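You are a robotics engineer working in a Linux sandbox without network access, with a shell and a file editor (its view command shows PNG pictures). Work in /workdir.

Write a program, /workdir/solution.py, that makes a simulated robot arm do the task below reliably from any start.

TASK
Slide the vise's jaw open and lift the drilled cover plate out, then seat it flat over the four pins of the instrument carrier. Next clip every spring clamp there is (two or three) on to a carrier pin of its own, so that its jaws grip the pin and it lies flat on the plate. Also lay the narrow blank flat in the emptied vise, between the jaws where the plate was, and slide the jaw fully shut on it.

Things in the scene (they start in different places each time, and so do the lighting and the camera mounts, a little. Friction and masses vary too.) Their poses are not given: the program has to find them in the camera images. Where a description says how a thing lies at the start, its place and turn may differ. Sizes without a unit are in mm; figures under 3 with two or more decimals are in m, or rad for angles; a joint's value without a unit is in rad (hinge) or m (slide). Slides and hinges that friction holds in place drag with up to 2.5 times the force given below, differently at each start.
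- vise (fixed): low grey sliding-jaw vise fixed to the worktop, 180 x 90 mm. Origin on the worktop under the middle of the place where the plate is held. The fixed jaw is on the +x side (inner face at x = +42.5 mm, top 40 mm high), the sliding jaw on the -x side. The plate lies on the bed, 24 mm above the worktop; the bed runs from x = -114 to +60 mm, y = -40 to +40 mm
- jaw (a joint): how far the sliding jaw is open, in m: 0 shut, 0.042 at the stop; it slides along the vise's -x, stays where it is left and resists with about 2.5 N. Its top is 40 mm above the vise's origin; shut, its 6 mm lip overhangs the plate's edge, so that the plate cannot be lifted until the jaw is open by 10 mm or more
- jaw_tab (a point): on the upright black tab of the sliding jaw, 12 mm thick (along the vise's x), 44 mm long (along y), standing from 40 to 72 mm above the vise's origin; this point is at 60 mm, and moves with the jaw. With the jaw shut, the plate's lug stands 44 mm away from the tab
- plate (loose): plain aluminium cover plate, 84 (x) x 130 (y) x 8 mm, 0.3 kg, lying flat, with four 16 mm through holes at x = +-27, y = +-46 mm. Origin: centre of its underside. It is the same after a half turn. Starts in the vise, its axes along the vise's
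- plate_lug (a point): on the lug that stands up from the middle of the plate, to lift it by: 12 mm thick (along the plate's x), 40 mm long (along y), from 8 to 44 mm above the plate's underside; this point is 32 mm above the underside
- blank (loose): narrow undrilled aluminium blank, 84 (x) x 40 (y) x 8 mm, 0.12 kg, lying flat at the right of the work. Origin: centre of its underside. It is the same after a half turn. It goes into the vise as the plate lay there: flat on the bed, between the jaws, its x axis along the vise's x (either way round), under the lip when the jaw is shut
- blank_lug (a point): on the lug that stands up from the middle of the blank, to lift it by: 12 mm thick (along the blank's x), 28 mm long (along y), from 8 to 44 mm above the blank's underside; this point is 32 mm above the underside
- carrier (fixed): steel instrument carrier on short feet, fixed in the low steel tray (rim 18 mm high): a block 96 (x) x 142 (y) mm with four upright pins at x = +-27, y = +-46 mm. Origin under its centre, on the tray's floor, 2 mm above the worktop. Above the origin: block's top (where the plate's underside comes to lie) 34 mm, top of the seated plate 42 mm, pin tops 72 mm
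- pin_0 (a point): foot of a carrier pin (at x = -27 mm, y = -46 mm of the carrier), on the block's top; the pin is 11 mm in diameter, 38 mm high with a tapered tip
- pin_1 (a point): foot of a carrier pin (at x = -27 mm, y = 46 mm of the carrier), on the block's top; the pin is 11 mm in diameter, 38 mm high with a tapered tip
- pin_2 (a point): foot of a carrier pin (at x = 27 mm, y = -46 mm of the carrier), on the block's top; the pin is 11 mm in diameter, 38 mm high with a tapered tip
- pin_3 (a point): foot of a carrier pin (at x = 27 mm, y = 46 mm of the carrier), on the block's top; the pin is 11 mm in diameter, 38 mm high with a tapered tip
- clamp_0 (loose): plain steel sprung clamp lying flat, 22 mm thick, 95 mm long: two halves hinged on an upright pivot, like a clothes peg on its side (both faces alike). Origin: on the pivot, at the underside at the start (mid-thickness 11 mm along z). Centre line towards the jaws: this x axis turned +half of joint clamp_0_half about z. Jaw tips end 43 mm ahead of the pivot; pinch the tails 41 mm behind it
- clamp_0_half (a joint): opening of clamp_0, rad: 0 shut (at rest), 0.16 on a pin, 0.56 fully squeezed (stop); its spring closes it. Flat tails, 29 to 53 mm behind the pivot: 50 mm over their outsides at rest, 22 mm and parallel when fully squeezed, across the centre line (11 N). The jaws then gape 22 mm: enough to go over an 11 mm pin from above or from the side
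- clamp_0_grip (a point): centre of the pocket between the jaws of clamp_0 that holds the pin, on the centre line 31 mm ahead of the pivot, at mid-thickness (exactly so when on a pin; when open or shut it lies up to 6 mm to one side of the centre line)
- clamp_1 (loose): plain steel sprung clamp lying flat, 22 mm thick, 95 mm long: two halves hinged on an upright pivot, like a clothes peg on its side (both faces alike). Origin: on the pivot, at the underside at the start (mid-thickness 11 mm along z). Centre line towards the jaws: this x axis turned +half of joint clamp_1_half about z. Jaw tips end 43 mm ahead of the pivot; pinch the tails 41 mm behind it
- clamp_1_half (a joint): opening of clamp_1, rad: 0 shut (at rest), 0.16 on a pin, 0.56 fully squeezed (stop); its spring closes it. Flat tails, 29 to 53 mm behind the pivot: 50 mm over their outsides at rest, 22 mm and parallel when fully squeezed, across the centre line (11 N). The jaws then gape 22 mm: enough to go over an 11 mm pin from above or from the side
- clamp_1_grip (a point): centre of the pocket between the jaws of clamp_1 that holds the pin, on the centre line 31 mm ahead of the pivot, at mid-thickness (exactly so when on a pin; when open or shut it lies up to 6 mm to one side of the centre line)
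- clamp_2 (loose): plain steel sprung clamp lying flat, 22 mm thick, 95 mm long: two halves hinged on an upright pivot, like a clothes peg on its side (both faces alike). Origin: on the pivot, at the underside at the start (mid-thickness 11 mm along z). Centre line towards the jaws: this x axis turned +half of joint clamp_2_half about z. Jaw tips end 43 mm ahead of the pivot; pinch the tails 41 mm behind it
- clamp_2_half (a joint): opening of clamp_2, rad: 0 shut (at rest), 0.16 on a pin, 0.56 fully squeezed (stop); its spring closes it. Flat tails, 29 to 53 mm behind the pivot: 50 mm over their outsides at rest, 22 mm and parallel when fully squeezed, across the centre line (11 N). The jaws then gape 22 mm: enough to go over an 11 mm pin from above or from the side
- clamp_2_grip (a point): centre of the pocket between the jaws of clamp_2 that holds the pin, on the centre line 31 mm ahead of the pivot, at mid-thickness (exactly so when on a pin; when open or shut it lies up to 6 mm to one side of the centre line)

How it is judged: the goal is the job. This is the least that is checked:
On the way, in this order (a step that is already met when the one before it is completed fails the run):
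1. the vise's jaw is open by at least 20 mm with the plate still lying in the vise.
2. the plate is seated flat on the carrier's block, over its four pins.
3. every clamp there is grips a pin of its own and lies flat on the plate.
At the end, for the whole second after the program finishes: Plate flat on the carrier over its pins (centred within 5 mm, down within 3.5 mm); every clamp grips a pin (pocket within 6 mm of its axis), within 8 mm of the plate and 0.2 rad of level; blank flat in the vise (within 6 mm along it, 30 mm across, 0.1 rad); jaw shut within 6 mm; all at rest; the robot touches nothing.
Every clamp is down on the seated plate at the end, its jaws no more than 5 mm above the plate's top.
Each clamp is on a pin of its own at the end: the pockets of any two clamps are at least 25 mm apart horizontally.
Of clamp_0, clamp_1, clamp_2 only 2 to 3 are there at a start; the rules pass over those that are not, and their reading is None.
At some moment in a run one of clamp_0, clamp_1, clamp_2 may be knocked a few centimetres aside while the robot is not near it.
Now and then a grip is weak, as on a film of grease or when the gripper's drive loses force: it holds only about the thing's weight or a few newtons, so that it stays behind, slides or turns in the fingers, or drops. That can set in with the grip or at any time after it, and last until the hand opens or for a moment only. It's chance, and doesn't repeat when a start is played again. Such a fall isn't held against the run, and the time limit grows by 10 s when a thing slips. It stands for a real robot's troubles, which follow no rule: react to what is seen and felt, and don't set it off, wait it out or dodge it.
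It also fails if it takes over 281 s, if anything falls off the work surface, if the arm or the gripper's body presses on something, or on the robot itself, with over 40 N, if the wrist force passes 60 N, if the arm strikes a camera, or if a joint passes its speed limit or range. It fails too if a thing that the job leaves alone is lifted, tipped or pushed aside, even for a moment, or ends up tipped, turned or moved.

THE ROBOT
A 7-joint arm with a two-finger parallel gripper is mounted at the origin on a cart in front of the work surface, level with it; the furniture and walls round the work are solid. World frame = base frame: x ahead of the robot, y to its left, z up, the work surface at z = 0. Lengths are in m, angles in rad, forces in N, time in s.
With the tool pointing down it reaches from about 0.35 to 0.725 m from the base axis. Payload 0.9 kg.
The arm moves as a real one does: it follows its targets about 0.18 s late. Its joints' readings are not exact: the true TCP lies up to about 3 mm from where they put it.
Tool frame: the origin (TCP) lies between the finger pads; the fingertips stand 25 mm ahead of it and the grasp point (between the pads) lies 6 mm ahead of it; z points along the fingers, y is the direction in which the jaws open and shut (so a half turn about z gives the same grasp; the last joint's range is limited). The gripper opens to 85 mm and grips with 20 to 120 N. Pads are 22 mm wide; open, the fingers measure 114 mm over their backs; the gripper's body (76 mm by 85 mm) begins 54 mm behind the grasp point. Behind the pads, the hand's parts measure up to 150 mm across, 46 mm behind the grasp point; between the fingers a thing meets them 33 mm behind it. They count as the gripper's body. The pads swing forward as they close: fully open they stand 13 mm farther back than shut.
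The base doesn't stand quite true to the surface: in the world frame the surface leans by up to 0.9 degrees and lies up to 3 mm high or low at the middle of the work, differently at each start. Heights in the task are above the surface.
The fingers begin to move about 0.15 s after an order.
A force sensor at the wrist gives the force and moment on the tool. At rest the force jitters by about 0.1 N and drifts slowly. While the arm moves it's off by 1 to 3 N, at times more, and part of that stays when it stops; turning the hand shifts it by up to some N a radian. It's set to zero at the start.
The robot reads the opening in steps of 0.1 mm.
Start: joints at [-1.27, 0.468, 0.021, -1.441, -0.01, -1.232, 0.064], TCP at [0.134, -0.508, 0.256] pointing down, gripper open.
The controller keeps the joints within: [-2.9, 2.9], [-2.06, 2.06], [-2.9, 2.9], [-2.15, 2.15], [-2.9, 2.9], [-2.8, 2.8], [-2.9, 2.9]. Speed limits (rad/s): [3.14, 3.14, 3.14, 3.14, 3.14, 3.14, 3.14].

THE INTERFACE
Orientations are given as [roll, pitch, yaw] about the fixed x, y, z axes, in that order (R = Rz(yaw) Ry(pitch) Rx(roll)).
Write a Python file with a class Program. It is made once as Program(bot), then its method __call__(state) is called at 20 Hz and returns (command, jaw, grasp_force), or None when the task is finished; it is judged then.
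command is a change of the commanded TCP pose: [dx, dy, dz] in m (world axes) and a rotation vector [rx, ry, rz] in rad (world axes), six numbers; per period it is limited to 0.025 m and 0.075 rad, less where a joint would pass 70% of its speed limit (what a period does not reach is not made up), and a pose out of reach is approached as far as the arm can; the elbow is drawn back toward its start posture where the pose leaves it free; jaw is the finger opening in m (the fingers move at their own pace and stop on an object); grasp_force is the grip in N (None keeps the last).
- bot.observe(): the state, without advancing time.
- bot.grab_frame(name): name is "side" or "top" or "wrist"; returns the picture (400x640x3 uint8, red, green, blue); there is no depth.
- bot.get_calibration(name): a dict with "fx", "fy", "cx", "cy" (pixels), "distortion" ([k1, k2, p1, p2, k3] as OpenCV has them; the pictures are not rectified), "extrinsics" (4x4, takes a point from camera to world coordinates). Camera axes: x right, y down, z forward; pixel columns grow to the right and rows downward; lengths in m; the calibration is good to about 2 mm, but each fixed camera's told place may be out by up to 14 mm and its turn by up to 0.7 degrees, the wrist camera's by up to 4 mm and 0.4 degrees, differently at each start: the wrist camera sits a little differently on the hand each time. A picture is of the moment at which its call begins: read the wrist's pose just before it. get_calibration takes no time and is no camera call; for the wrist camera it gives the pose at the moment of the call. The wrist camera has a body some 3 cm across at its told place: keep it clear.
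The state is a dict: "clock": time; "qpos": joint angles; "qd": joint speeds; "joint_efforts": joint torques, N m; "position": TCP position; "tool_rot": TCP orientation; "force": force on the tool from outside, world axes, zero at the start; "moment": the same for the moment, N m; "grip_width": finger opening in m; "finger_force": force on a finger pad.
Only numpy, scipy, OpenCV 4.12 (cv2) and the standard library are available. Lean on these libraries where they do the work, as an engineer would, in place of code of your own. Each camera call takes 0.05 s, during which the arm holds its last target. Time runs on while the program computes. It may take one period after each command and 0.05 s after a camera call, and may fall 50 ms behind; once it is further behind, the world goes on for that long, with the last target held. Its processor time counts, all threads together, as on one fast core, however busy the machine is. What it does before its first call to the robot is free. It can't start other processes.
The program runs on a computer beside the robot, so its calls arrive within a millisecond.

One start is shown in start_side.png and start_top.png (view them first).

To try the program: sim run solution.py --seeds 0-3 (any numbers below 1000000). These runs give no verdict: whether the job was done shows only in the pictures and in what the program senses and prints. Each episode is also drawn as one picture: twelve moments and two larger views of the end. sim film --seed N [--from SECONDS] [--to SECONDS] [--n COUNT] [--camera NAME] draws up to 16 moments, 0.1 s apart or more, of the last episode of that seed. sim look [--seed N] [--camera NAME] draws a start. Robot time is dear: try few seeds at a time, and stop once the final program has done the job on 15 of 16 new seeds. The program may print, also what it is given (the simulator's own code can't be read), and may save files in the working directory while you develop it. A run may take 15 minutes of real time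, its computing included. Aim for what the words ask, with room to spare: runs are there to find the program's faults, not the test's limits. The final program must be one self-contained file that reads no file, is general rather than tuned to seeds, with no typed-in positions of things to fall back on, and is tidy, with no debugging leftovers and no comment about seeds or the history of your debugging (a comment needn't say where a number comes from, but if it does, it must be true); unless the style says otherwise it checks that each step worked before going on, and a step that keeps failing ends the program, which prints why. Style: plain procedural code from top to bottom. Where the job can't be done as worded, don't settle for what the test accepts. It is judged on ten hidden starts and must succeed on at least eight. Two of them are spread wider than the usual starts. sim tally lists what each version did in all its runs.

View /workdir/start_side.png

View /workdir/start_top.png

```bash
cd /workdir; ls -la; sim --help; sim run --help; sim film --help; sim look --help; nproc; python3 -c "import cv2,scipy,numpy;print(cv2.__version__,scipy.__version__,numpy.__version__)"
```

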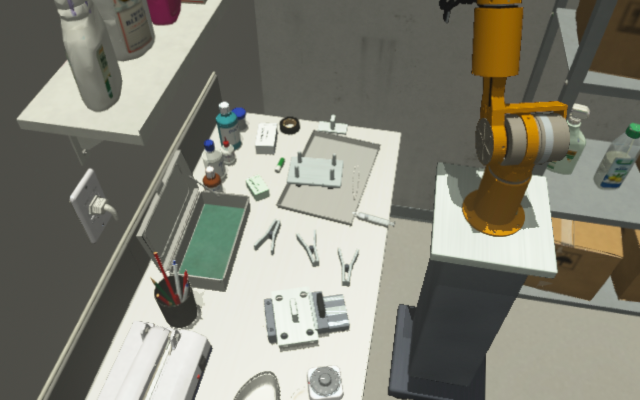

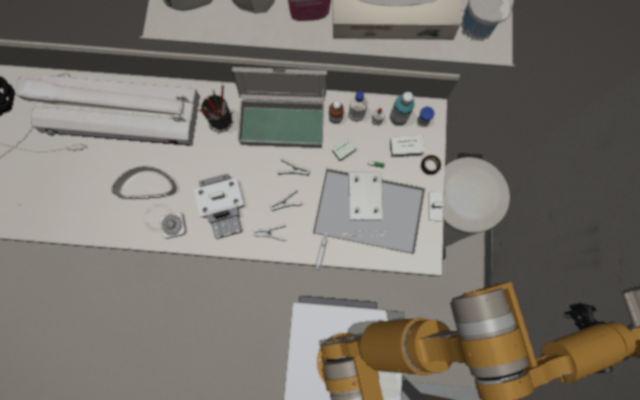

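```text
total 556
drwxr-xr-x  3 agent agent   4096 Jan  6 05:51 .
drwxr-xr-x 23 root  root    4096 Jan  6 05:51 ..
drwxr-xr-x  2 agent agent   4096 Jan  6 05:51 pics
-rw-r--r--  1 agent agent 282414 Jan  1  1970 start_side.png
-rw-r--r--  1 agent agent 273978 Jan  1  1970 start_top.png
usage: sim [-h] {run,look,film,tally} ...

positional arguments:
  {run,look,film,tally}

options:
  -h, --help            show this help message and exit
usage: sim run [-h] [--seeds SEEDS] [--film] program

positional arguments:
  program

options:
  -h, --help     show this help message and exit
  --seeds SEEDS
  --film
usage: sim film [-h] [--seed SEED] [--from START] [--to STOP] [--n N]
                [--camera CAMERA]

options:
  -h, --help       show this help message and exit
  --seed SEED
  --from START
  --to STOP
  --n N
  --camera CAMERA
usage: sim look [-h] [--seed SEED] [--camera CAMERA]

options:
  -h, --help       show this help message and exit
  --seed SEED
  --camera CAMERA
4
4.12.0 1.16.1 2.3.5
```

```bash
cd /workdir; for s in 0 1 2 3 4 5; do sim look --seed $s --camera top; done; sim look --seed 0 --camera wrist; sim look --seed 1; ls pics; sim tally; python3 -c "import matplotlib" 
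```

```text
picture: /workdir/pics/look_1.png
picture: /workdir/pics/look_2.png
picture: /workdir/pics/look_3.png
picture: /workdir/pics/look_4.png
picture: /workdir/pics/look_5.png
picture: /workdir/pics/look_6.png
picture: /workdir/pics/look_7.png
picture: /workdir/pics/look_8.png
look_1.png
look_2.png
look_3.png
look_4.png
look_5.png
look_6.png
look_7.png
look_8.png
no runs yet
Traceback (most recent call last):
  File "<string>", line 1, in <module>
    import matplotlib
ModuleNotFoundError: No module named 'matplotlib'
```

```bash
cd /workdir; python3 -c "
import cv2,numpy as np
ims=[cv2.imread(f'pics/look_{i}.png') for i in range(1,9)]
print([i.shape for i in ims])
c=[cv2.resize(i[70:290,130:490],None,fx=2.4,fy=2.4,interpolation=cv2.INTER_CUBIC) for i in ims[:6]]
cv2.imwrite('m.png',np.vstack([np.hstack(c[i:i+2]) for i in (0,2,4)]))"
```

View /workdir/m.png

View /workdir/pics/look_7.png

```text
[(400, 640, 3), (400, 640, 3), (400, 640, 3), (400, 640, 3), (400, 640, 3), (400, 640, 3), (400, 640, 3), (400, 640, 3)]
```

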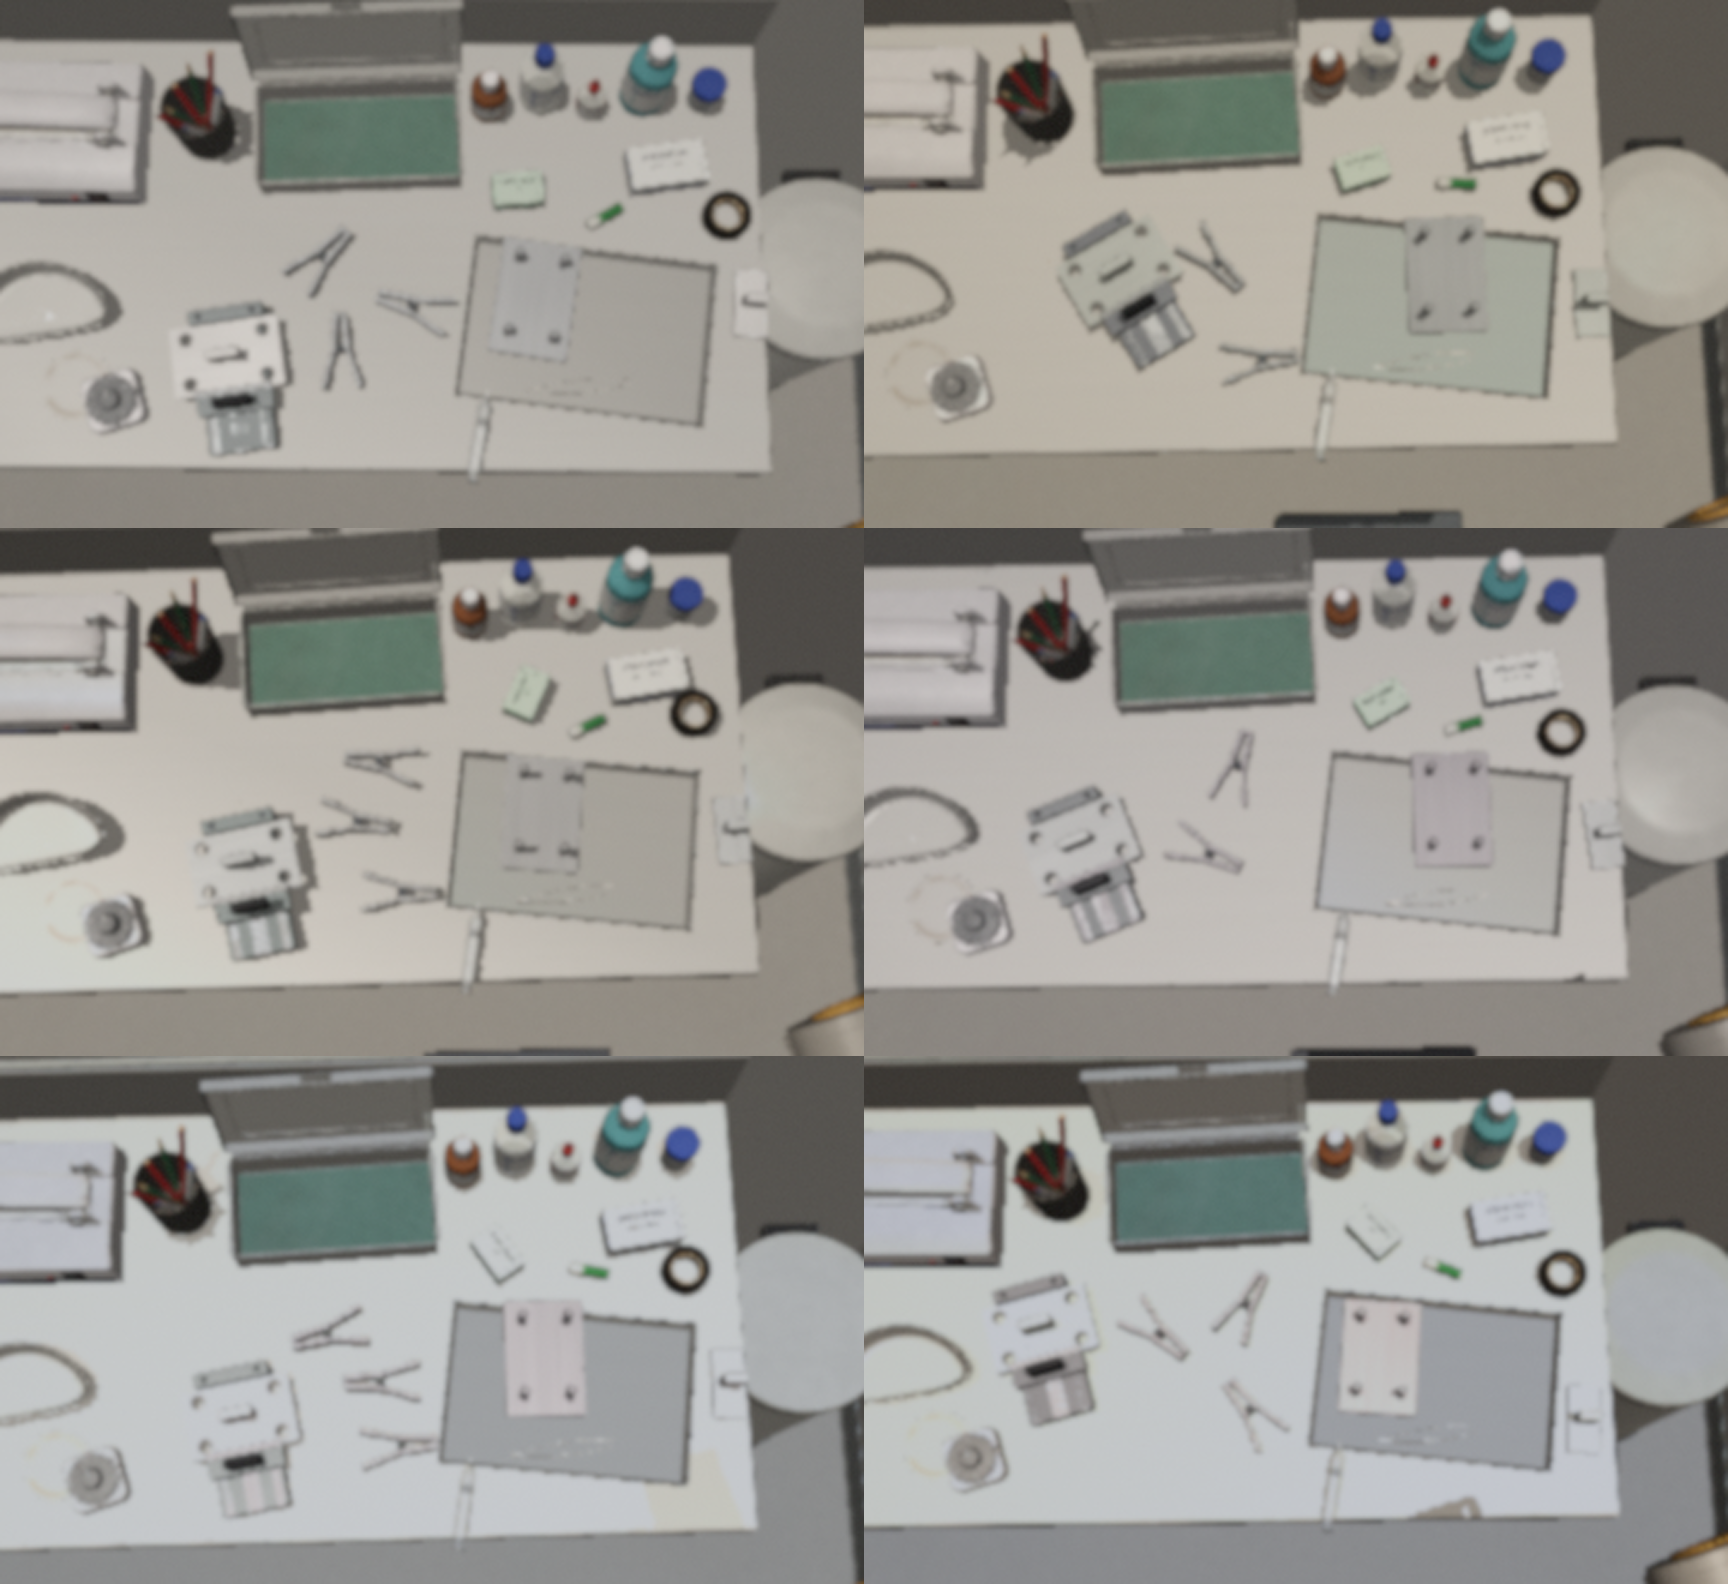

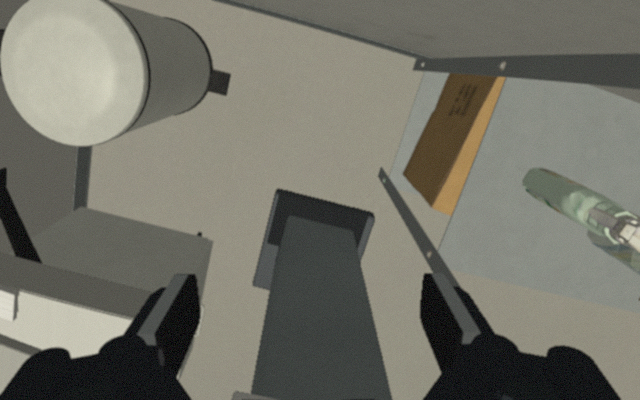

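```bash
cd /workdir; cat > p0.py <<'E'
import numpy as np
from scipy.spatial.transform import Rotation as R
np.set_printoptions(precision=4,suppress=True)
class Program:
    def __init__(s,bot):
        s.bot=bot
        st=bot.observe(); print(st)
        for n in ('top','side','wrist'):
            c=bot.get_calibration(n); print(n,c)
        T=np.eye(4);T[:3,:3]=R.from_euler('xyz',st['tool_rot']).as_matrix();T[:3,3]=st['position']
        print(T); print(np.linalg.inv(T)@np.array(c['extrinsics']))
    def __call__(s,st): return None
E
time sim run p0.py --seeds 0
```

```text
seed 0: ran (1.3 s)
  peaks (forces smoothed over 0.04 s; joint_speed as a share of its limit): {'wrist_N': 0.06, 'joint_speed': 0.0}
  printed:
    {'clock': 0.0, 'qpos': array([-1.2696,  0.469 ,  0.0206, -1.442 , -0.0097, -1.232 ,  0.0644]), 'qd': array([-0.001 , -0.0007, -0.0005,  0.0048,  0.0004,  0.0014,  0.0005]), 'joint_efforts': array([ -0.1009, -21.3173,  -0.9105,  10.5754,  -0.4872,   0.003 ,
             0.0265]), 'position': array([ 0.1344, -0.5072,  0.2557]), 'tool_rot': array([-3.1415,  0.0014, -1.3119]), 'force': array([0., 0., 0.]), 'moment': array([-0.0038, -0.0025, -0.0058]), 'finger_force': 0.0, 'grip_width': 0.08541}
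    top {'fx': 467.50061660344585, 'fy': 467.50061660344585, 'cx': 319.0289672877606, 'cy': 199.01769201206847, 'distortion': array([-0.0022,  0.    ,  0.    ,  0.    ,  0.    ]), 'extrinsics': array([[-0.0031, -0.9836,  0.1802,  0.2131],
           [-1.    ,  0.0042,  0.0059,  0.1119],
           [-0.0066, -0.1802, -0.9836,  1.3648],
           [ 0.    ,  0.    ,  0.    ,  1.    ]])}
    side {'fx': 542.2226249948995, 'fy': 542.2226249948995, 'cx': 313.9980274174638, 'cy': 195.88084423219826, 'distortion': array([-0.0727,  0.    ,  0.    ,  0.    ,  0.    ]), 'extrinsics': array([[-0.9815, -0.142 ,  0.1284,  0.253 ],
           [-0.1913,  0.7438, -0.6404,  0.9429],
           [-0.0046, -0.6531, -0.7573,  1.0648],
           [ 0.    ,  0.    ,  0.    ,  1.    ]])}
    wrist {'fx': 389.5346450350685, 'fy': 389.5346450350685, 'cx': 314.61510904769995, 'cy': 192.33304004900333, 'distortion': array([-0.0772,  0.    ,  0.    ,  0.    ,  0.    ]), 'extrinsics': array([[-0.9671, -0.2414, -0.0807,  0.1523],
           [-0.2545,  0.9165,  0.3087, -0.5872],
           [-0.0005,  0.3191, -0.9477,  0.373 ],
           [ 0.    ,  0.    ,  0.    ,  1.    ]])}
    [[ 0.256  -0.9667 -0.0003  0.1344]
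     [-0.9667 -0.256   0.0014 -0.5072]
     [-0.0014 -0.0001 -1.      0.2557]
     [ 0.      0.      0.      1.    ]]
    [[-0.0015 -0.9482 -0.3177  0.0818]
     [ 1.     -0.0013 -0.0009  0.0031]
     [ 0.0004 -0.3177  0.9482 -0.1174]
     [ 0.      0.      0.      1.    ]]
1 run

real	0m1.694s
user	0m0.029s
sys	0m0.004s
```

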